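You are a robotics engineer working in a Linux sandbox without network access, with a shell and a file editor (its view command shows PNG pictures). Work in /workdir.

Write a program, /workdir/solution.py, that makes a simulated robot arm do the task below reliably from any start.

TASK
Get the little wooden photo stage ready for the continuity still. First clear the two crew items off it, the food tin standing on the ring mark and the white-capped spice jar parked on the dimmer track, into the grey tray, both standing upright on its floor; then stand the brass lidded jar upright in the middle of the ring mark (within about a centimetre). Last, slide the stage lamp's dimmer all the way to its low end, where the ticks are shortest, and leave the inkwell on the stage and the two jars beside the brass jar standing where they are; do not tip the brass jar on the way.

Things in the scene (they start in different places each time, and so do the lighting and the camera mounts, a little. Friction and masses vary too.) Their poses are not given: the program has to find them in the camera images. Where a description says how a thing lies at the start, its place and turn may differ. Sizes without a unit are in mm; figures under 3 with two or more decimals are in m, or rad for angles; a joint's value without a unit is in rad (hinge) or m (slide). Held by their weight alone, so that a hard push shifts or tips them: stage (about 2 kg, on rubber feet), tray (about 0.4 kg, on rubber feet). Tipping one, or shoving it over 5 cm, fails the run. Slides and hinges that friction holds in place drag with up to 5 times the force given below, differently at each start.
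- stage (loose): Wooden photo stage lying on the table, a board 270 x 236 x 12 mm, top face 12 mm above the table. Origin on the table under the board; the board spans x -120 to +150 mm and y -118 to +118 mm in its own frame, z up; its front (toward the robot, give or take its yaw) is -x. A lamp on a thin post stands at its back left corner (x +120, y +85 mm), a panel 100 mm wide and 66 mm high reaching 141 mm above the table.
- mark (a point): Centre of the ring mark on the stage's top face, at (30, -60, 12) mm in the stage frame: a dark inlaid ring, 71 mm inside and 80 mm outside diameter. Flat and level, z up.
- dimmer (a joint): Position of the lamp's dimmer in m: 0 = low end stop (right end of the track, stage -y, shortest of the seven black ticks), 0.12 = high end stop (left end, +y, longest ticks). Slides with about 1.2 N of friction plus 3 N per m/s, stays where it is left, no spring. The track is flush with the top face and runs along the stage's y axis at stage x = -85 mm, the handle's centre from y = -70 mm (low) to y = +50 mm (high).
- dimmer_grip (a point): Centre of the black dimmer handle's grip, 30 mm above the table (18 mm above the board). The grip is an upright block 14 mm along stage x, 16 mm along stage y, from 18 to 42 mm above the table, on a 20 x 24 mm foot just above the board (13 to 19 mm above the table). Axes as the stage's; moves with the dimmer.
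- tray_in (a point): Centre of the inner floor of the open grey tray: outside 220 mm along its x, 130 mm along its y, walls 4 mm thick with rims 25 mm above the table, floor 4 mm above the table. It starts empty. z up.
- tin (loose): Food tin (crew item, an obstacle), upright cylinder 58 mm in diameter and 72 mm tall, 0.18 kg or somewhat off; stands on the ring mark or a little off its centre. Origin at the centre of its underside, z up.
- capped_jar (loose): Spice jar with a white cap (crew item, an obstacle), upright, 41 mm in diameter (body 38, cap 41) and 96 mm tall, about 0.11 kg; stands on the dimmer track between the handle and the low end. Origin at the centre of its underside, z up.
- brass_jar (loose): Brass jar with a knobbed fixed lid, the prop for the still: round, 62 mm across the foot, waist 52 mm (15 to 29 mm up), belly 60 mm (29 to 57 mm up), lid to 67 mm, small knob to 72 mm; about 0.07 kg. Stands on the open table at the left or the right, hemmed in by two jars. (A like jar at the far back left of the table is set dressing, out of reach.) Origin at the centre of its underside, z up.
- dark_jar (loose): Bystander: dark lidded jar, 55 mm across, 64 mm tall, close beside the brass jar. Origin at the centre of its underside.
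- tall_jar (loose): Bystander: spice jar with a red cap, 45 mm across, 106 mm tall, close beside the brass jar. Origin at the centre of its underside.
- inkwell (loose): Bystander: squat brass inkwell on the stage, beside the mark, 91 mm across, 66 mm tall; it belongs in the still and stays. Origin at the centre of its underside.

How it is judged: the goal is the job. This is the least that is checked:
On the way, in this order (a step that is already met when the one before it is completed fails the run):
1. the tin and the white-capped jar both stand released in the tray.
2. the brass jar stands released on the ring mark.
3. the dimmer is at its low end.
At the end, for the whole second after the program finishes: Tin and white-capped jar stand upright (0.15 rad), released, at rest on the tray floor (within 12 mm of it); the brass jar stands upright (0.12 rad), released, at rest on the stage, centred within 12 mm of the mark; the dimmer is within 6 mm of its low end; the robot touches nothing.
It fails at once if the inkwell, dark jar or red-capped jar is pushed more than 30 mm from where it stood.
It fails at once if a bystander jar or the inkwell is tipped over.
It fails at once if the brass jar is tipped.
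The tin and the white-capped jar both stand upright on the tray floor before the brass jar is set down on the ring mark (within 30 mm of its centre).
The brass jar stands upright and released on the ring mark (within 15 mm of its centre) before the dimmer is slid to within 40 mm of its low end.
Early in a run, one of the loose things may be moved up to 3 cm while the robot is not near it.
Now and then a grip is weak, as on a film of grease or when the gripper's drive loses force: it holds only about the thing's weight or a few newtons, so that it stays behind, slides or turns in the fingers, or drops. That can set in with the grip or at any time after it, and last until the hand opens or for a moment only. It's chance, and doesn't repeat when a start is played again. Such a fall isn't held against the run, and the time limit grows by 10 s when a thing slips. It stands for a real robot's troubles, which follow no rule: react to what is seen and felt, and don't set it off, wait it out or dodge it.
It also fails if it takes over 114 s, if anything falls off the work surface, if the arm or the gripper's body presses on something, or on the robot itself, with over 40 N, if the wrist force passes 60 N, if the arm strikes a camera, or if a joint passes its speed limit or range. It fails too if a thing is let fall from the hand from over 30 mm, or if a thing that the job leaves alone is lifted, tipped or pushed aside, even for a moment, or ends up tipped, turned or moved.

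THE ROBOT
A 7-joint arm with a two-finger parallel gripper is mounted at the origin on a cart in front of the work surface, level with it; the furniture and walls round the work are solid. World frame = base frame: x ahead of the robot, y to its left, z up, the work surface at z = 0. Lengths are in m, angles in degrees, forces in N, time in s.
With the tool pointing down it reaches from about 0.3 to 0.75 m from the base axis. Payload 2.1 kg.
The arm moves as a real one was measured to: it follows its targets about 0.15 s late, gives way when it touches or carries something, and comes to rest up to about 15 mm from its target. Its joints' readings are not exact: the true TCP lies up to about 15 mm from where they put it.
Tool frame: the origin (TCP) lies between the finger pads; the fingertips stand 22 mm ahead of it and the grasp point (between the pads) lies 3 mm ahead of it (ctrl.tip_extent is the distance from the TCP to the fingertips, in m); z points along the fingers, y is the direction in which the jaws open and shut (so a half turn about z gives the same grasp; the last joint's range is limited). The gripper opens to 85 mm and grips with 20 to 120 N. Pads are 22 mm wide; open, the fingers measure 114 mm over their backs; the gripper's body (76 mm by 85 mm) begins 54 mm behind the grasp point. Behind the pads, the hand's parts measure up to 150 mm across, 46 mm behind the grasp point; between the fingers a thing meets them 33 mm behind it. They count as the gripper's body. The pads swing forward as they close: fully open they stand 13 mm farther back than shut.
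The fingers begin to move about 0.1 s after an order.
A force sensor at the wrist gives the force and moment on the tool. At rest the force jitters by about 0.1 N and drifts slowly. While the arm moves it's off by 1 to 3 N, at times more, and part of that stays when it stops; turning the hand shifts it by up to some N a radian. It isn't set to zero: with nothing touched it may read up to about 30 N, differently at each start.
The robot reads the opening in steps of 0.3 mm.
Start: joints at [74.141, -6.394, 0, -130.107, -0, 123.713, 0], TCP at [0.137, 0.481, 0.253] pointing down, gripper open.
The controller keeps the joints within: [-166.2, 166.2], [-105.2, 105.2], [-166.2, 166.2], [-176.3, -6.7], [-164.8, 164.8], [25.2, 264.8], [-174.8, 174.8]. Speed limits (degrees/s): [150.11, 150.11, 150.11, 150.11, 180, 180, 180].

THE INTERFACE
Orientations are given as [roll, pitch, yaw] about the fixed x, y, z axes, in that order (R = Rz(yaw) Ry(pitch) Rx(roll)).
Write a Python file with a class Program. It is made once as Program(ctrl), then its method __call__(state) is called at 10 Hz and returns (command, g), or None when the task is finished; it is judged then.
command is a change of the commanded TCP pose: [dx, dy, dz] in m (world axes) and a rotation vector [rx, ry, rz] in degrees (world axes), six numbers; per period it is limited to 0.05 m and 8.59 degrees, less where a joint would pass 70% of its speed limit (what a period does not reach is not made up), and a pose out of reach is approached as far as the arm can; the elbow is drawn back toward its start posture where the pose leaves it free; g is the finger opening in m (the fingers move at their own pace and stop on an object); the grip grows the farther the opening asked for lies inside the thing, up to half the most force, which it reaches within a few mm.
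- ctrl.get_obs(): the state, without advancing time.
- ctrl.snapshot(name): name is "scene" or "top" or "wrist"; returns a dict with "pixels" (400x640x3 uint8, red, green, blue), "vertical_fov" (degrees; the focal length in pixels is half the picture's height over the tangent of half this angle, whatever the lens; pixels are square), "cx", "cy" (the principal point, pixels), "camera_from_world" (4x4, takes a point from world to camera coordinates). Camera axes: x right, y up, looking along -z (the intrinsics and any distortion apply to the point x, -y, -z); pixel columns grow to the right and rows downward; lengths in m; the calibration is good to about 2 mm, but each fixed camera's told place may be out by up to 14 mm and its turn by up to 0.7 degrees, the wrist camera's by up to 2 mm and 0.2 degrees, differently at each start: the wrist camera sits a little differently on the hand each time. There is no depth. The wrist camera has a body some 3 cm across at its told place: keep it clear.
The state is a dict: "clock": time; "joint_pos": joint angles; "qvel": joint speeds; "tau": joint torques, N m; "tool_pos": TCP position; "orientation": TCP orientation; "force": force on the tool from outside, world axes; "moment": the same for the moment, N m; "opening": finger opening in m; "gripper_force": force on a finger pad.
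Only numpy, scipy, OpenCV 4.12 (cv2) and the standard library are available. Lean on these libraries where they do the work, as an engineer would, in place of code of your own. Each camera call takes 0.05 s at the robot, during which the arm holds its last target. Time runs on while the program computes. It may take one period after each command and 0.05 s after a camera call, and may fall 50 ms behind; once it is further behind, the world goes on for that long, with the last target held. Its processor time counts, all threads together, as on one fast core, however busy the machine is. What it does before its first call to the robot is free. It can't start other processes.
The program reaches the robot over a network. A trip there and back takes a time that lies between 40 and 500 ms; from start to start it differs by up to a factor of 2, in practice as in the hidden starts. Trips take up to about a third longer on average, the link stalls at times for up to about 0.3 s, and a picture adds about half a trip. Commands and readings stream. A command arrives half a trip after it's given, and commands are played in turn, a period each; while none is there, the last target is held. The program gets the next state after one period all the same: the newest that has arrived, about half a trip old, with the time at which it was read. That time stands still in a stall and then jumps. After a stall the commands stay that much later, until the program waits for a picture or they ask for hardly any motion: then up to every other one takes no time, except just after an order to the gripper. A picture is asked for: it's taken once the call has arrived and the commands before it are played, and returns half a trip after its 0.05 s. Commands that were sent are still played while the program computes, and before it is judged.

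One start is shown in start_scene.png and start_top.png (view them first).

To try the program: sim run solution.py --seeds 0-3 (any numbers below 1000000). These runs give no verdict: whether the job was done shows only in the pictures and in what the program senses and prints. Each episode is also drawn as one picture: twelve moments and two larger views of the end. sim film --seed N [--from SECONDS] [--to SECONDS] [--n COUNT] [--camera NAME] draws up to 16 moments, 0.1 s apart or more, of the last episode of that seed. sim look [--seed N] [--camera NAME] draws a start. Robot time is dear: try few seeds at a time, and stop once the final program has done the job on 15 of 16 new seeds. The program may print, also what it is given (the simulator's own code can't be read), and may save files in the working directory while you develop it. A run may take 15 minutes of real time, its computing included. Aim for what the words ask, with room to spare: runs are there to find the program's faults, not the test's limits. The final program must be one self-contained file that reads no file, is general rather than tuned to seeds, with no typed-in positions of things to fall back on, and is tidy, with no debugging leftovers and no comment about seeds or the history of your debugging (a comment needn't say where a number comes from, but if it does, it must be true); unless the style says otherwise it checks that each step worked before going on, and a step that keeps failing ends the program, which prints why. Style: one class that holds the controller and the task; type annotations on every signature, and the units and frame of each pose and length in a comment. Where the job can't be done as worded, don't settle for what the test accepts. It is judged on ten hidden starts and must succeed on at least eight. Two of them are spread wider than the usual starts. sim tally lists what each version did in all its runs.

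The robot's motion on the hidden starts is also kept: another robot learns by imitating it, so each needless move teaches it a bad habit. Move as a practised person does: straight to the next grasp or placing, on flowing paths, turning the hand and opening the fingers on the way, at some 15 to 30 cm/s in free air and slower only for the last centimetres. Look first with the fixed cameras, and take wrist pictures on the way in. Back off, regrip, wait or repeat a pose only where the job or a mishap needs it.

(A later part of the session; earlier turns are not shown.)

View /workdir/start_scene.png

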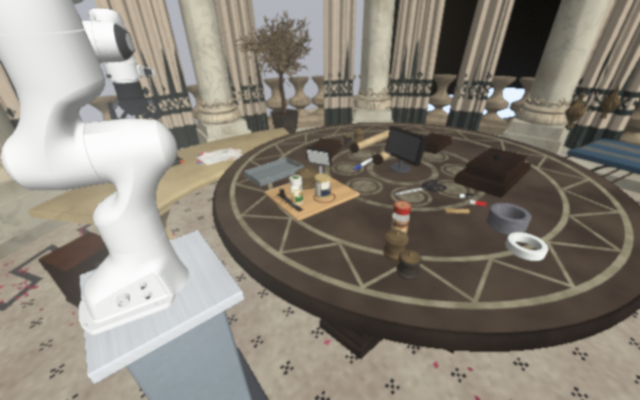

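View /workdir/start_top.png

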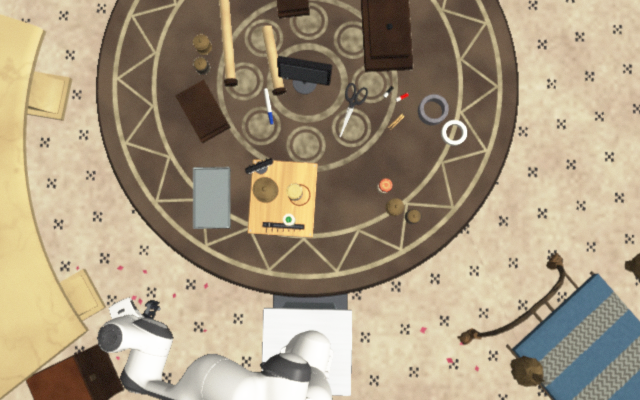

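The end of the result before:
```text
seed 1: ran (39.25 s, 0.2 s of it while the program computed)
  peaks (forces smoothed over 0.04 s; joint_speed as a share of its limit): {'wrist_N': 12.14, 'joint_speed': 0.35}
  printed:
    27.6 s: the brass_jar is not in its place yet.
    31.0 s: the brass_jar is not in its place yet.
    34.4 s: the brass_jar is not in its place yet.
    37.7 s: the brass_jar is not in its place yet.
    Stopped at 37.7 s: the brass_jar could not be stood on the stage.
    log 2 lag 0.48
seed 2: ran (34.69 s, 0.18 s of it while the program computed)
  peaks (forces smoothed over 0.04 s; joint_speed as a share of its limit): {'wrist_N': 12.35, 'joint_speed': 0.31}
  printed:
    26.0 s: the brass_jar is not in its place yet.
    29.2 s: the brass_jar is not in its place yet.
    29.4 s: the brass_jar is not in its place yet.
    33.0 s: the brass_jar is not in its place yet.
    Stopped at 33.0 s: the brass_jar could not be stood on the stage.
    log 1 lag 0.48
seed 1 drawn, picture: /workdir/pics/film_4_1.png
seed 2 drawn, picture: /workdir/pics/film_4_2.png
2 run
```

```bash
cd /workdir; python3 show.py 1; cp m.png m2.png; python3 show.py 2; python3 show.py 2 14 28.5
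```

View /workdir/m.png

```text
2 4.0 stage pos [656.2  51.8   2.8] -15.8 moved [ -7.8 -13.5   2.8] score 0.77 agree 0.80
2 4.0 capped_jar pos [555.2   4.   15.5] 0.0 moved [-1.6  2.5  0.7] score 1.00 agree 1.00
2 4.0 tin pos [649.1  16.1  14.8] 0.0 moved [-2.  26.3  0. ] score 0.55 agree 0.30
3 8.5 tray pos [508.3 390.3   5.5] -40.1 moved [19.7 11.2  2.7] score 0.95 agree 1.00
4 10.3 tray pos [508.5 390.    6.6] -40.0 moved [ 0.3 -0.2  1.1] score 0.89 agree 0.84
4 10.3 capped_jar pos [468.8 424.5  10.2] 0.0 moved [ 2.3  7.2 -0.4] score 1.00 agree 0.98
5 13.2 stage pos [655.   49.6   2.3] -15.9 moved [-1.2 -2.2 -0.5] score 0.79 agree 0.81
5 13.2 tin pos [651.3 -10.9  13.3] 0.0 moved [ 1.4  1.4 -1. ] score 0.71 agree 0.50
5 13.2 inkwell pos [702.3 101.   14.3] 0.0 moved [-0.4  3.5  0. ] score 0.78 agree 0.86
6 17.5 tray pos [507.5 386.5   3. ] -40.2 moved [-1.  -3.5 -3.6] score 1.00 agree 1.00
6 17.5 capped_jar pos [470.2 421.5   6.6] 0.0 moved [2.2 0.4 0. ] score 0.99 agree 0.98
7 19.4 tray pos [506.7 387.    3.1] -40.0 moved [-0.8  0.5  0.1] score 0.75 agree 0.83
7 19.4 tin pos [545.2 354.5  10.5] 0.0 moved [-0.8  0.2  3.4] score 0.99 agree 0.91
9 23.8 brass_jar pos [ 455.6 -394.7   -1.8] 0.0 moved [-8.6 -3.2 -4.6] score 0.95 agree 1.00
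9 23.8 dark_jar pos [ 453.9 -316.    -1.8] 0.0 moved [-0.7 -0.9  0. ] score 0.96 agree 0.97
9 23.8 tall_jar pos [ 417.6 -465.    -1.8] 0.0 moved [1.5 0.6 0. ] score 0.81 agree 1.00
10 27.3 brass_jar pos [ 456.7 -395.8   -1.6] 0.0 moved [ 1.1 -1.2  0.3] score 0.97 agree 1.00
10 27.3 dark_jar pos [ 453.3 -315.7   -1.6] 0.0 moved [-1.8  1.5  0. ] score 0.87 agree 0.78
10 27.3 tall_jar pos [ 417.3 -464.8   -1.6] 0.0 moved [-1.4  1.4  0. ] score 0.69 agree 1.00
11 30.6 brass_jar pos [ 458.1 -397.4   -1.6] 0.0 moved [ 1.3 -1.6 -0. ] score 0.96 agree 1.00
11 30.6 dark_jar pos [ 452.9 -317.1   -1.6] 0.0 moved [-1.7  0.3  0. ] score 0.87 agree 0.75
11 30.6 tall_jar pos [ 417.  -464.7   -1.6] 0.0 moved [-1.7  1.7  0. ] score 0.62 agree 0.94
2 3.6 stage pos [502.7 110.4   1.8] 18.7 moved [ 17.4 -28.6   1.8] score 0.84 agree 0.89
2 3.6 capped_jar pos [462.9  30.6  14.7] 0.0 moved [-0.4  2.8  0.9] score 1.00 agree 1.00
2 3.6 tin pos [536.4  35.1  13.8] 0.0 moved [-27.6 -25.4   0. ] score 0.47 agree 0.47
2 3.6 inkwell pos [525.2 196.   13.8] 0.0 moved [ 6.9 15.3  0. ] score 0.84 agree 0.71
3 8.8 tray pos [576.4 417.5   3.4] -7.8 moved [ 29.4 -11.1   1.6] score 0.90 agree 1.00
4 10.8 tray pos [574.7 418.    3.4] -7.5 moved [-1.8  0.5 -0. ] score 0.96 agree 0.94
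4 10.8 capped_jar pos [526.  423.8  10.5] 0.0 moved [3.5 4.  3. ] score 1.00 agree 0.94
5 13.5 stage pos [501.  106.2   2.3] 18.8 moved [-1.6 -4.2  0.5] score 0.83 agree 0.80
5 13.5 tin pos [557.2  60.6  14.1] 0.0 moved [22.4 29.7 -0.2] score 0.74 agree 0.75
5 13.5 inkwell pos [518.6 179.5  14.3] 0.0 moved [ -4.8 -12.4   0. ] score 0.66 agree 0.64
6 19.2 tray pos [587.1 412.2   3.9] -7.8 moved [12.5 -5.8  0.4] score 1.00 agree 1.00
6 19.2 capped_jar pos [527.6 420.3  10.9] 0.0 moved [-11.   2.   0.] score 0.99 agree 1.00
7 21.0 tray pos [583.6 413.6   4. ] -7.6 moved [-3.5  1.3  0.1] score 0.73 agree 0.75
7 21.0 tin pos [637.5 403.8  10.2] 0.0 moved [7.1 2.  2.3] score 1.00 agree 0.76
9 25.7 brass_jar pos [ 419.9 -392.4   -0.6] 0.0 moved [-9.  -6.3 -2.4] score 0.82 agree 1.00
9 25.7 dark_jar pos [ 353.5 -351.3   -0.6] 0.0 moved [-2.5  0.1  0. ] score 0.83 agree 1.00
9 25.7 tall_jar pos [ 464.  -458.5   -0.6] 0.0 moved [3.1 1.4 0. ] score 0.81 agree 1.00
10 28.9 brass_jar pos [ 420.1 -394.5   -0.7] 0.0 moved [ 0.2 -2.2 -0.1] score 0.87 agree 1.00
10 28.9 dark_jar pos [ 352.7 -351.7   -0.7] 0.0 moved [-1.   1.7  0. ] score 0.93 agree 0.81
10 28.9 tall_jar pos [ 463.4 -457.9   -0.7] 0.0 moved [-0.9  2.7  0. ] score 1.00 agree 1.00
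11 32.3 brass_jar pos [ 418.9 -397.6   -0.9] 0.0 moved [-1.2 -3.1 -0.2] score 0.85 agree 1.00
11 32.3 dark_jar pos [ 352.1 -351.5   -0.9] 0.0 moved [0.6 3.3 0. ] score 0.87 agree 0.84
11 32.3 tall_jar pos [ 463.2 -458.    -0.9] 0.0 moved [1.1 3.1 0. ] score 1.00 agree 1.00
12 35.7 brass_jar pos [ 417.3 -401.    -0.9] 0.0 moved [-1.7 -3.4  0. ] score 0.84 agree 0.97
12 35.7 dark_jar pos [ 351.9 -351.4   -0.9] 0.0 moved [1.4 3.4 0. ] score 0.91 agree 0.78
12 35.7 tall_jar pos [ 463.2 -457.8   -0.9] 0.0 moved [1.6 3.5 0. ] score 1.00 agree 1.00
14.12 [548.6  50.  135.8] -16 [ -8.2 -13.1  17.2] trim [0.6 2.8 0. ] F [-0.4 -5.  -2.2] 85 85.1 0 transfer/pick/follow 
14.18 [550.9  52.8 131.6] -21 [-10.9 -14.7  20.6] trim [0.6 2.8 0. ] F [ 0.4 -5.2 -1.2] 85 85.1 0 transfer/pick/follow 
14.32 [553.2  55.7 127.3] -26 [-13.1 -14.   23.2] trim [0.6 2.8 0. ] F [-1.2 -4.4 -1.5] 85 85.1 0 transfer/pick/follow 
14.43 [555.3  58.3 121.9] -30 [-14.2 -13.6  25.2] trim [0.6 2.8 0. ] F [-0.8 -4.5 -1.8] 85 85.1 0 transfer/pick/follow 
14.52 [556.7  59.9 112.7] -33 [-14.7 -13.1  29.7] trim [0.6 2.8 0. ] F [-1.7 -3.7 -1.9] 85 85.1 0 transfer/pick/follow 
14.60 [557.2  60.6  99.9] -34 [-14.4 -11.9  37.9] trim [0.6 2.8 0. ] F [-0.8 -4.  -2.6] 85 85.1 0 transfer/pick/follow 
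14.72 [557.2  60.6  86.5] -34 [-12.5  -9.2  45.8] trim [0.6 2.8 0. ] F [-1.5 -4.2 -2.1] 85 85.1 0 transfer/pick/follow 
14.80 [557.2  60.6  76.4] -34 [-11.2  -7.7  54. ] trim [0.6 2.8 0. ] F [-0.8 -4.5 -2. ] 85 85.1 0 transfer/pick/follow 
14.93 [557.2  60.6  70.5] -34 [-8.8 -4.8 56.2] trim [0.6 2.8 0. ] F [-1.3 -4.7 -1.6] 85 85.1 0 transfer/pick/follow 
14.99 [557.2  60.6  67.8] -34 [-7.9 -3.2 55.2] trim [0.6 2.8 0. ] F [-1.3 -4.2 -0.6] 85 85.1 0 transfer/pick/follow 
15.12 [557.2  60.6  67.1] -34 [-7.2 -1.1 43.8] trim [4.2 3.3 0. ] F [-1.8 -3.9 -1.5] 85 85.1 0 transfer/pick/follow 
15.23 [557.2  60.6  67.1] -34 [-6.8 -0.7 27.6] trim [5.8 3.4 0. ] F [-1.8 -3.7 -2.4] 85 85.1 0 transfer/pick/hold 
15.32 [557.2  60.6  67.1] -34 [-6.7 -0.7 15.8] trim [6.6 3.4 0. ] F [-1.3 -3.4 -3.4] 85 85.1 0 transfer/pick/hold 
15.43 [557.2  60.6  67.1] -34 [-6.4 -0.4  3.7] trim [6.6 3.4 0. ] F [-1.8 -4.3 -2.1] 85 85.1 0 transfer/pick/hold 
15.53 [557.2  60.6  67.1] -34 [-5.4  0.  -0.6] trim [6.6 3.4 0. ] F [-1.8 -3.7 -2.7] 85 85.1 0 transfer/pick/hold 
15.57 [557.2  60.6  67.1] -34 [-4.8  0.2 -0.9] trim [6.6 3.4 0. ] F [-1.9 -3.9 -2.8] 85 85.1 0 transfer/pick/hold 
15.72 [557.2  60.6  67.1] -34 [0.1 0.9 1.2] trim [6.6 3.4 0. ] F [-1.4 -3.7 -2.2] 48 85.1 0 transfer/pick/hold 
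15.83 [557.2  60.6  67.1] -34 [2.3 1.1 2.1] trim [6.6 3.4 0. ] F [-1.4 -4.  -2. ] 48 85.1 0 transfer/pick/hold 
15.90 [557.2  60.6  67.1] -34 [2.6 1.2 1.9] trim [6.6 3.4 0. ] F [-1.5 -4.  -2.4] 48 85.1 0 transfer/pick/hold 
16.02 [557.2  60.6  67.1] -34 [2.3 1.5 1.2] trim [6.6 3.4 0. ] F [-1.8 -4.  -2. ] 48 85.1 0 transfer/pick/hold 
16.12 [557.2  60.6  67.1] -34 [2.3 1.7 1. ] trim [6.6 3.4 0. ] F [-1.7 -4.2 -2.2] 48 85.1 0 transfer/pick/hold 
16.20 [557.2  60.6  67.1] -34 [2.4 1.9 1. ] trim [6.6 3.4 0. ] F [-1.8 -4.  -2. ] 48 76.3 0 transfer/pick/hold 
16.33 [557.2  60.6  67.1] -34 [2.4 2.1 1. ] trim [6.6 3.4 0. ] F [-3.9 -7.7  3.4] 48 57.3 3 transfer/pick/hold 
16.39 [557.2  60.6  69. ] -34 [ 3.3  2.2 -0.1] trim [6.6 3.4 0. ] F [-0.5 -3.9 -3.1] 48 56.3 64 transfer/place/travel/follow 
16.52 [557.2  60.6  75.7] -34 [ 3.3  2.2 -7.2] trim [6.6 3.4 0. ] F [-2.  -4.3 -0.4] 48 56.3 64 transfer/place/travel/follow 
16.63 [557.4  61.6  90.1] -34 [  3.1   1.3 -21.6] trim [6.6 3.4 0. ] F [-2.2 -4.4  0.3] 48 56.3 64 transfer/place/travel/follow 
16.73 [558.4  66.7 110.9] -33 [  2.2  -3.9 -42.4] trim [6.6 3.4 0. ] F [-2.4 -4.5  0.5] 48 56.3 64 transfer/place/travel/follow 
16.82 [560.3  76.4 134.7] -32 [  0.3 -13.6 -66.2] trim [6.6 3.4 0. ] F [-2.5 -4.7  0.5] 48 56.3 64 transfer/place/travel/follow 
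16.91 [563.2  91.2 157.6] -31 [ -2.4 -28.3 -89. ] trim [6.6 3.4 0. ] F [-1.8 -4.6 -1.9] 48 56.3 64 transfer/place/travel/follow 
16.97 [566.5 107.9 179. ] -29 [  -5.5  -44.8 -110.3] trim [6.6 3.4 0. ] F [-1.8 -4.4 -3.8] 48 56.3 64 transfer/place/travel/follow 
17.12 [570.1 126.3 198.9] -28 [  -4.   -60.9 -124.8] trim [6.6 3.4 0. ] F [-1.8 -4.1 -5.7] 48 56.3 64 transfer/place/travel/follow 
17.23 [574.1 147.  213.5] -26 [  -2.3  -77.3 -124. ] trim [6.6 3.4 0. ] F [-1.2 -5.2 -6.7] 48 56.3 64 transfer/place/travel/follow 
17.32 [578.7 170.2 221.5] -24 [  -3.2  -93.1 -110. ] trim [6.6 3.4 0. ] F [-1.4 -5.9 -6.7] 48 56.3 64 transfer/place/travel/follow 
17.42 [583.7 196.1 223. ] -21 [  -6.  -107.2  -85.3] trim [6.6 3.4 0. ] F [-1.5 -5.7 -4.9] 48 56.3 64 transfer/place/travel/follow 
17.50 [588.9 222.5 223. ] -19 [ -10.5 -120.   -62.1] trim [6.6 3.4 0. ] F [-0.9 -4.2 -3.9] 48 56.3 64 transfer/place/travel/follow 
17.62 [594.1 248.9 223. ] -17 [ -15.1 -122.7  -33.2] trim [6.6 3.4 0. ] F [-2.2 -4.3 -2.9] 48 56.3 64 transfer/place/travel/follow 
17.70 [599.2 275.3 222.9] -14 [ -19.2 -134.1  -19.6] trim [6.6 3.4 0. ] F [-1.  -2.9 -3.9] 48 56.3 64 transfer/place/travel/follow 
17.82 [604.  300.  218.2] -12 [ -22.1 -132.4    1.3] trim [6.6 3.4 0. ] F [-1.  -4.4 -3.3] 48 56.3 64 transfer/place/travel/follow 
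17.93 [608.4 322.1 206.9] -10 [ -24.7 -130.9   19.1] trim [6.6 3.4 0. ] F [-1.  -4.2 -2.9] 48 56.3 64 transfer/place/travel/follow 
18.02 [612.2 341.7 189.3] -8 [ -25.5 -124.6   37.2] trim [6.6 3.4 0. ] F [-1.2 -4.2 -3.8] 48 56.3 64 transfer/place/travel/follow 
18.09 [615.9 360.6 169.7] -6 [ -26.3 -125.6   55.1] trim [6.6 3.4 0. ] F [-0.  -5.2 -3.8] 48 56.3 64 transfer/place/travel/follow 
18.23 [619.5 379.1 150.6] -5 [ -22.6 -106.5   70.8] trim [6.6 3.4 0. ] F [-1.4 -3.9 -3.2] 48 56.3 64 transfer/place/travel/follow 
18.33 [622.6 395.  134.2] -3 [-20.7 -97.4  84.8] trim [6.6 3.4 0. ] F [ 0.7 -3.8 -3.3] 48 56.3 64 transfer/place/travel/follow 
18.43 [624.7 405.6 123.2] -2 [-18.9 -87.2  89.7] trim [6.6 3.4 0. ] F [-0.9 -4.  -2.1] 48 56.3 64 transfer/place/travel/follow 
18.47 [625.6 410.4 118.2] -2 [-18.4 -83.4  89.8] trim [6.6 3.4 0. ] F [-0.9 -4.1 -1.6] 48 56.3 64 transfer/place/travel/follow 
18.62 [625.8 411.4 117.2] -2 [-15.  -57.6  63.2] trim [6.6 3.4 0. ] F [-1.  -4.2 -3.4] 48 56.3 64 transfer/place/travel/follow 
18.73 [626.7 411.  115.5] -2 [-13.2 -37.8  39.8] trim [4.5 0.1 0. ] F [-1.8 -5.6 -3.5] 48 56.3 64 transfer/place/follow 0.07
19.30 [629.5 409.7 109.9] -2 [2.7 7.9 3.2] trim [ 2.7 -1.5  0. ] F [-0.8 -4.9 -4.2] 48 56.3 64 transfer/place/follow 
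19.40 [633.6 407.6  99.4] -2 [-1.1 10.  14.8] trim [ 2.7 -1.5  0. ] F [-0.6 -4.7 -4. ] 48 56.3 64 transfer/place/follow 
19.49 [637.  406.   86.3] -2 [-4.6 11.5 27.8] trim [ 2.7 -1.5  0. ] F [-0.8 -4.7 -4.1] 48 56.3 64 transfer/place/follow 
19.61 [638.3 405.4  74.7] -2 [-5.7 11.7 39.3] trim [ 2.7 -1.5  0. ] F [-1.3 -4.4 -3.9] 48 56.3 64 transfer/place/follow 
19.71 [638.3 405.4  66.5] -2 [-4.8  9.4 46.2] trim [ 2.7 -1.5  0. ] F [-1.4 -4.7 -3.1] 48 56.3 64 transfer/place/follow 
19.77 [638.3 405.4  62. ] -2 [-4.2  6.6 47.8] trim [ 2.7 -1.5  0. ] F [-0.3 -5.3 -3. ] 48 56.3 64 transfer/place/follow 
19.91 [638.3 405.4  60.1] -2 [-4.  -0.1 38.3] trim [ 2.7 -1.5  0. ] F [-0.7 -4.4 -3.4] 48 56.3 64 transfer/place/follow 
20.00 [638.3 405.4  59.6] -2 [-4.9 -3.8 28.8] trim [ 2.7 -1.5  0. ] F [-1.3 -4.8 -3.5] 48 56.3 64 transfer/place/follow 
20.09 [638.3 405.4  57.8] -2 [-4.8 -5.7 19.6] trim [5.1 1.4 0. ] F [-1.3 -4.3 -4.4] 48 56.3 64 transfer/place 
20.15 [638.3 405.4  56. ] -2 [-4.5 -6.3 14.5] trim [6.2 3.1 0. ] F [-1.4 -4.5 -3.7] 48 56.3 64 transfer/place 
20.31 [638.3 405.4  54.2] -2 [-2.9 -5.3  8.7] trim [6.2 3.1 0. ] F [-0.5 -4.4 -3.3] 48 56.3 64 transfer/place 
20.39 [638.3 405.4  62. ] -2 [-2.8 -5.2  0. ] trim [6.2 3.1 0. ] F [-4.4 -5.4  7.8] 85 56.3 65 transfer/place 
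20.51 [638.3 405.4  62. ] -2 [-2.5 -5.   0.1] trim [6.2 3.1 0. ] F [-1.6 -4.8 -0.9] 85 56.3 64 transfer/place 
20.60 [638.3 405.4  63.9] -2 [-1.3 -4.2 -1.9] trim [6.2 3.1 0. ] F [-2.6 -5.7  1.1] 85 56.3 64 transfer/pick/travel/follow 0.12
21.55 [638.3 405.4  70.6] -2 [ 4.3  0.6 -8.3] trim [6.2 3.1 0. ] F [-0.9 -4.6 -2.1] 85 85.1 0 transfer/pick/travel/follow 
21.65 [638.3 405.4  85.3] -2 [  4.3   0.6 -23.1] trim [6.2 3.1 0. ] F [-1.  -4.6 -2.1] 85 85.1 0 transfer/pick/travel/follow 
21.73 [637.8 403.7 106.4] -2 [  4.8   2.4 -44.2] trim [6.2 3.1 0. ] F [-0.9 -4.8 -2. ] 85 85.1 0 transfer/pick/travel/follow 
21.83 [635.4 394.6 127.7] -2 [  7.2  11.4 -65.5] trim [6.2 3.1 0. ] F [-1.  -4.7 -2. ] 85 85.1 0 transfer/pick/travel/follow 
21.93 [631.  377.9 145.7] -3 [ 11.8  28.3 -83.1] trim [6.2 3.1 0. ] F [-1.1 -4.7 -2.7] 85 85.1 0 transfer/pick/travel/follow 
22.05 [625.  355.3 160.1] -4 [ 20.1  52.4 -94.3] trim [6.2 3.1 0. ] F [-1.  -5.3 -2.9] 85 85.1 0 transfer/pick/travel/follow 
22.16 [618.9 332.3 174. ] -6 [ 30.8  78.5 -98.7] trim [6.2 3.1 0. ] F [-0.6 -4.2 -4. ] 85 85.1 0 transfer/pick/travel/follow 
22.25 [612.5 308.2 184. ] -7 [ 39.9 103.4 -92.9] trim [6.2 3.1 0. ] F [ 0.4 -3.7 -3.3] 85 85.1 0 transfer/pick/travel/follow 
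22.30 [605.9 282.9 189.4] -9 [ 47.6 127.6 -86.8] trim [6.2 3.1 0. ] F [-0.2 -3.9 -2.9] 85 85.1 0 transfer/pick/travel/follow 
22.45 [598.9 256.5 190.3] -10 [ 56.9 140.5 -51.2] trim [6.2 3.1 0. ] F [-0.1 -3.2 -0.8] 85 85.1 0 transfer/pick/travel/follow 
22.51 [591.8 229.8 190.3] -12 [ 63.4 156.7 -40.3] trim [6.2 3.1 0. ] F [-1.  -4.4 -0.5] 85 85.1 0 transfer/pick/travel/follow 
22.59 [584.8 203.1 190.3] -13 [ 67.8 163.4 -28.5] trim [6.2 3.1 0. ] F [ 0.6 -2.7 -0.9] 85 85.1 0 transfer/pick/travel/follow 
22.74 [577.7 176.5 190.3] -15 [ 64.8 148.6 -11.7] trim [6.2 3.1 0. ] F [-0.6 -5.4 -1.7] 85 85.1 0 transfer/pick/travel/follow 
22.85 [570.7 149.8 190.3] -16 [ 61.  145.2  -2.7] trim [6.2 3.1 0. ] F [-0.2 -3.5 -1. ] 85 85.1 0 transfer/pick/travel/follow 
22.94 [563.6 123.2 189.9] -18 [ 59.2 146.8   0.9] trim [6.2 3.1 0. ] F [-1.  -3.4  0.1] 85 85.1 0 transfer/pick/travel/follow 
23.03 [556.6  96.5 188.8] -19 [ 58.  147.9   1.2] trim [6.2 3.1 0. ] F [-0.8 -3.7 -2.3] 85 85.1 0 transfer/pick/travel/follow 
23.15 [549.5  69.9 186.8] -21 [ 55.4 141.5   0.5] trim [6.2 3.1 0. ] F [-1.1 -4.5 -2.8] 85 85.1 0 transfer/pick/travel/follow 
23.26 [542.5  43.4 184.4] -22 [ 53.9 137.8   1.8] trim [6.2 3.1 0. ] F [-1.5 -3.4 -2.2] 85 85.1 0 transfer/pick/travel/follow 
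23.31 [535.5  16.8 182. ] -24 [ 57.  150.5   4.3] trim [6.2 3.1 0. ] F [-1.1 -4.  -1.4] 85 85.1 0 transfer/pick/travel/follow 
23.42 [528.5  -9.8 179.6] -25 [ 55.2 147.5   7.2] trim [6.2 3.1 0. ] F [-1.5 -3.3 -1.8] 85 85.1 0 transfer/pick/travel/follow 
23.54 [521.4 -36.3 177.3] -27 [ 51.9 140.    9.4] trim [6.2 3.1 0. ] F [-1.2 -3.6 -2.4] 85 85.1 0 transfer/pick/travel/follow 
23.64 [514.4 -62.9 174.9] -28 [ 50.7 139.8  10.3] trim [6.2 3.1 0. ] F [-2.6 -4.8 -2.6] 85 85.1 0 transfer/pick/travel/follow 
23.74 [507.4 -89.5 172.5] -30 [ 50.1 142.5  10.7] trim [6.2 3.1 0. ] F [-1.4 -4.6 -1.9] 85 85.1 0 transfer/pick/travel/follow 
23.85 [ 500.4 -116.   170.1] -32 [ 49.1 142.4  10.2] trim [6.2 3.1 0. ] F [-1.5 -3.7 -2.1] 85 85.1 0 transfer/pick/travel/follow 
23.96 [ 493.3 -142.6  167.7] -33 [ 47.9 139.7   9.6] trim [6.2 3.1 0. ] F [-0.7 -2.8 -2.1] 85 85.1 0 transfer/pick/travel/follow 
24.01 [ 486.3 -169.2  165.3] -35 [ 51.1 152.3  10.8] trim [6.2 3.1 0. ] F [-0.7 -2.3 -2.2] 85 85.1 0 transfer/pick/travel/follow 
24.12 [ 479.3 -195.8  162.9] -36 [ 49.  147.   10.6] trim [6.2 3.1 0. ] F [-1.5 -4.4 -1.9] 85 85.1 0 transfer/pick/travel/follow 
24.26 [ 472.2 -222.3  160.5] -38 [ 45.5 138.4  10.3] trim [6.2 3.1 0. ] F [-0.5 -4.1 -0.9] 85 85.1 0 transfer/pick/travel/follow 
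24.33 [ 465.2 -248.9  158.1] -39 [ 46.7 145.3  11.1] trim [6.2 3.1 0. ] F [-0.7 -6.  -1.8] 85 85.1 0 transfer/pick/travel/follow 
24.45 [ 458.2 -275.5  155.7] -41 [ 44.5 140.9  11. ] trim [6.2 3.1 0. ] F [-0.6 -4.3 -1.4] 85 85.1 0 transfer/pick/travel/follow 
24.55 [ 451.2 -302.   153.4] -42 [ 43.1 141.2  12.1] trim [6.2 3.1 0. ] F [-1.1 -4.  -2.8] 85 85.1 0 transfer/pick/travel/follow 
24.63 [ 444.2 -328.5  151. ] -44 [ 42.7 146.2  14.1] trim [6.2 3.1 0. ] F [-2.4 -3.4 -3.8] 85 85.1 0 transfer/pick/travel/follow 
24.71 [ 437.7 -352.9  148.8] -45 [ 42.5 151.6  16. ] trim [6.2 3.1 0. ] F [-0.9 -2.4 -2.1] 85 85.1 0 transfer/pick/travel/follow 
24.83 [ 432.7 -371.9  147.1] -46 [ 35.5 139.6  15.3] trim [6.2 3.1 0. ] F [-1.3 -2.9 -2.7] 85 85.1 0 transfer/pick/travel/follow 
24.95 [ 429.9 -382.3  146.1] -47 [ 27.9 120.9  13.3] trim [6.2 3.1 0. ] F [-1.3 -3.  -3.1] 85 85.1 0 transfer/pick/travel/follow 
25.03 [ 429.  -385.9  145.8] -47 [ 22.7 103.3  12.1] trim [6.2 3.1 0. ] F [-1.  -3.5 -2.6] 85 85.1 0 transfer/pick/travel/follow 
25.14 [ 428.9 -386.1  145.8] -47 [15.5 75.3 10.1] trim [6.2 3.1 0. ] F [-0.1 -3.4 -1.1] 85 85.1 0 transfer/pick/travel/follow 
25.26 [ 428.5 -386.4  144. ] -47 [ 8.6 45.8  9.1] trim [4.4 2.2 0. ] F [-1.2 -4.3 -1.8] 85 85.1 0 transfer/pick/follow 0.09
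25.82 [ 427.1 -387.3  137.8] -47 [6.2 3.7 7.1] trim [2.9 1.3 0. ] F [-1.5 -3.3 -2. ] 85 85.1 0 transfer/pick/follow 
25.91 [ 424.6 -389.1  126.4] -48 [ 8.5  5.2 18.5] trim [1.5 0.5 0. ] F [-1.5 -3.4 -2.1] 85 85.1 0 transfer/pick/follow 
25.98 [ 422.  -390.9  111.7] -48 [10.8  6.7 33.3] trim [1.5 0.5 0. ] F [-1.5 -3.6 -2.1] 85 85.1 0 transfer/pick/follow 
26.12 [ 420.4 -392.    96. ] -48 [12.1  7.4 48.9] trim [1.5 0.5 0. ] F [-1.3 -3.6 -2.3] 85 85.1 0 transfer/pick/follow 
26.23 [ 419.9 -392.4   80.5] -48 [11.3  6.8 63.4] trim [1.5 0.5 0. ] F [-0.7 -3.3 -1.6] 85 85.1 0 transfer/pick/follow 
26.32 [ 419.9 -392.4   67.2] -48 [ 8.3  5.5 72.9] trim [1.5 0.5 0. ] F [-0.3 -3.1 -1.3] 85 85.1 0 transfer/pick/follow 
26.38 [ 419.9 -392.4   57.3] -48 [ 4.4  4.6 76.9] trim [1.5 0.5 0. ] F [-1.8 -3.6 -1.4] 85 85.1 0 transfer/pick/follow 
26.47 [ 419.9 -392.4   51.6] -48 [ 0.   3.2 71.8] trim [1.5 0.5 0. ] F [-1.7 -2.9 -2.3] 85 85.1 0 transfer/pick/follow 
26.56 [ 419.9 -392.4   49. ] -48 [-3.   2.1 59.2] trim [ 3.  -0.6  0. ] F [-2.5 -4.  -2.8] 85 85.1 0 transfer/pick/follow 
26.71 [ 419.9 -392.4   48.4] -48 [-4.1  1.9 33.9] trim [ 4.4 -1.   0. ] F [-2.5 -3.9 -1.8] 85 85.1 0 transfer/pick/follow 
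26.80 [ 419.9 -392.4   48.4] -48 [-3.7  2.1 20.2] trim [ 4.4 -1.   0. ] F [-2.1 -4.  -2. ] 50 85.1 0 transfer/pick/hold 
26.80 [ 419.9 -392.4   48.4] -48 [-3.7  2.1 20.2] trim [ 4.4 -1.   0. ] F [-2.1 -4.  -2. ] 50 85.1 0 transfer/pick/hold 
27.02 [ 419.9 -392.4   48.4] -48 [-3.5  2.1  1.5] trim [ 4.4 -1.   0. ] F [-1.3 -3.4 -2.2] 50 85.1 0 transfer/pick/hold 
27.11 [ 419.9 -392.4   48.4] -48 [-2.9  1.8 -0.2] trim [ 4.4 -1.   0. ] F [-1.6 -3.9 -2.2] 50 85.1 0 transfer/pick/hold 
27.22 [ 419.9 -392.4   48.4] -48 [-1.9  1.2  0.3] trim [ 4.4 -1.   0. ] F [-1.4 -3.8 -1.9] 50 85.1 0 transfer/pick/hold 
27.29 [ 419.9 -392.4   48.4] -48 [-0.7  1.   0.9] trim [ 4.4 -1.   0. ] F [-1.5 -3.5 -2.1] 50 81.7 0 transfer/pick/hold 
27.42 [ 419.9 -392.4   48.4] -48 [0.4 1.4 1. ] trim [ 4.4 -1.   0. ] F [-1.4 -3.4 -1.9] 50 64.7 0 transfer/pick/hold 
27.47 [ 419.9 -392.4   48.4] -48 [0.5 1.6 0.8] trim [ 4.4 -1.   0. ] F [-1.7 -3.5 -2.2] 50 57.3 0 transfer/pick/hold 
27.61 [ 419.9 -392.4   50.2] -48 [1.8 0.5 0.2] trim [ 4.4 -1.   0. ] F [-1.1 -3.6 -2.4] 85 53.9 63 transfer/pick/travel/follow 
27.69 [ 419.9 -392.4   56.9] -48 [ 1.9  0.8 -7.1] trim [ 4.4 -1.   0. ] F [-1.7 -3.6  0.4] 85 53.9 63 transfer/pick/travel/follow 
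27.79 [ 419.9 -392.4   71.7] -48 [  2.    0.7 -21.8] trim [ 4.4 -1.   0. ] F [-2.1 -3.5  1.5] 85 53.9 63 transfer/pick/travel/follow 
27.92 [ 419.9 -392.4   93.4] -48 [  2.3   0.5 -43.5] trim [ 4.4 -1.   0. ] F [-2.2 -3.3  1.5] 85 53.9 63 transfer/pick/travel/follow 
28.00 [ 419.9 -392.4  116.3] -48 [  2.4   0.5 -66.4] trim [ 4.4 -1.   0. ] F [-2.1 -3.4  1.8] 85 53.9 63 transfer/pick/travel/follow 
28.11 [ 419.9 -392.4  133.3] -48 [  2.6   0.6 -83.5] trim [ 4.4 -1.   0. ] F [-1.1 -3.6 -2. ] 85 59.7 0 transfer/pick/travel/follow 
28.21 [ 419.9 -392.4  141.3] -48 [  2.9   0.8 -91.6] trim [ 4.4 -1.   0. ] F [-1.6 -3.  -2.4] 85 73.9 0 transfer/pick/travel/follow 
28.30 [ 419.9 -392.4  143.4] -48 [  4.5  -0.8 -91.4] trim [ 4.4 -1.   0. ] F [-1.5 -3.6 -3.7] 85 84.4 0 transfer/pick/travel/follow 
28.38 [ 419.9 -392.5  141.5] -48 [  7.7  -4.  -81.9] trim [-0.3  1.2  0. ] F [-1.7 -4.3 -3.7] 85 85.1 0 transfer/pick/follow 0.04
```

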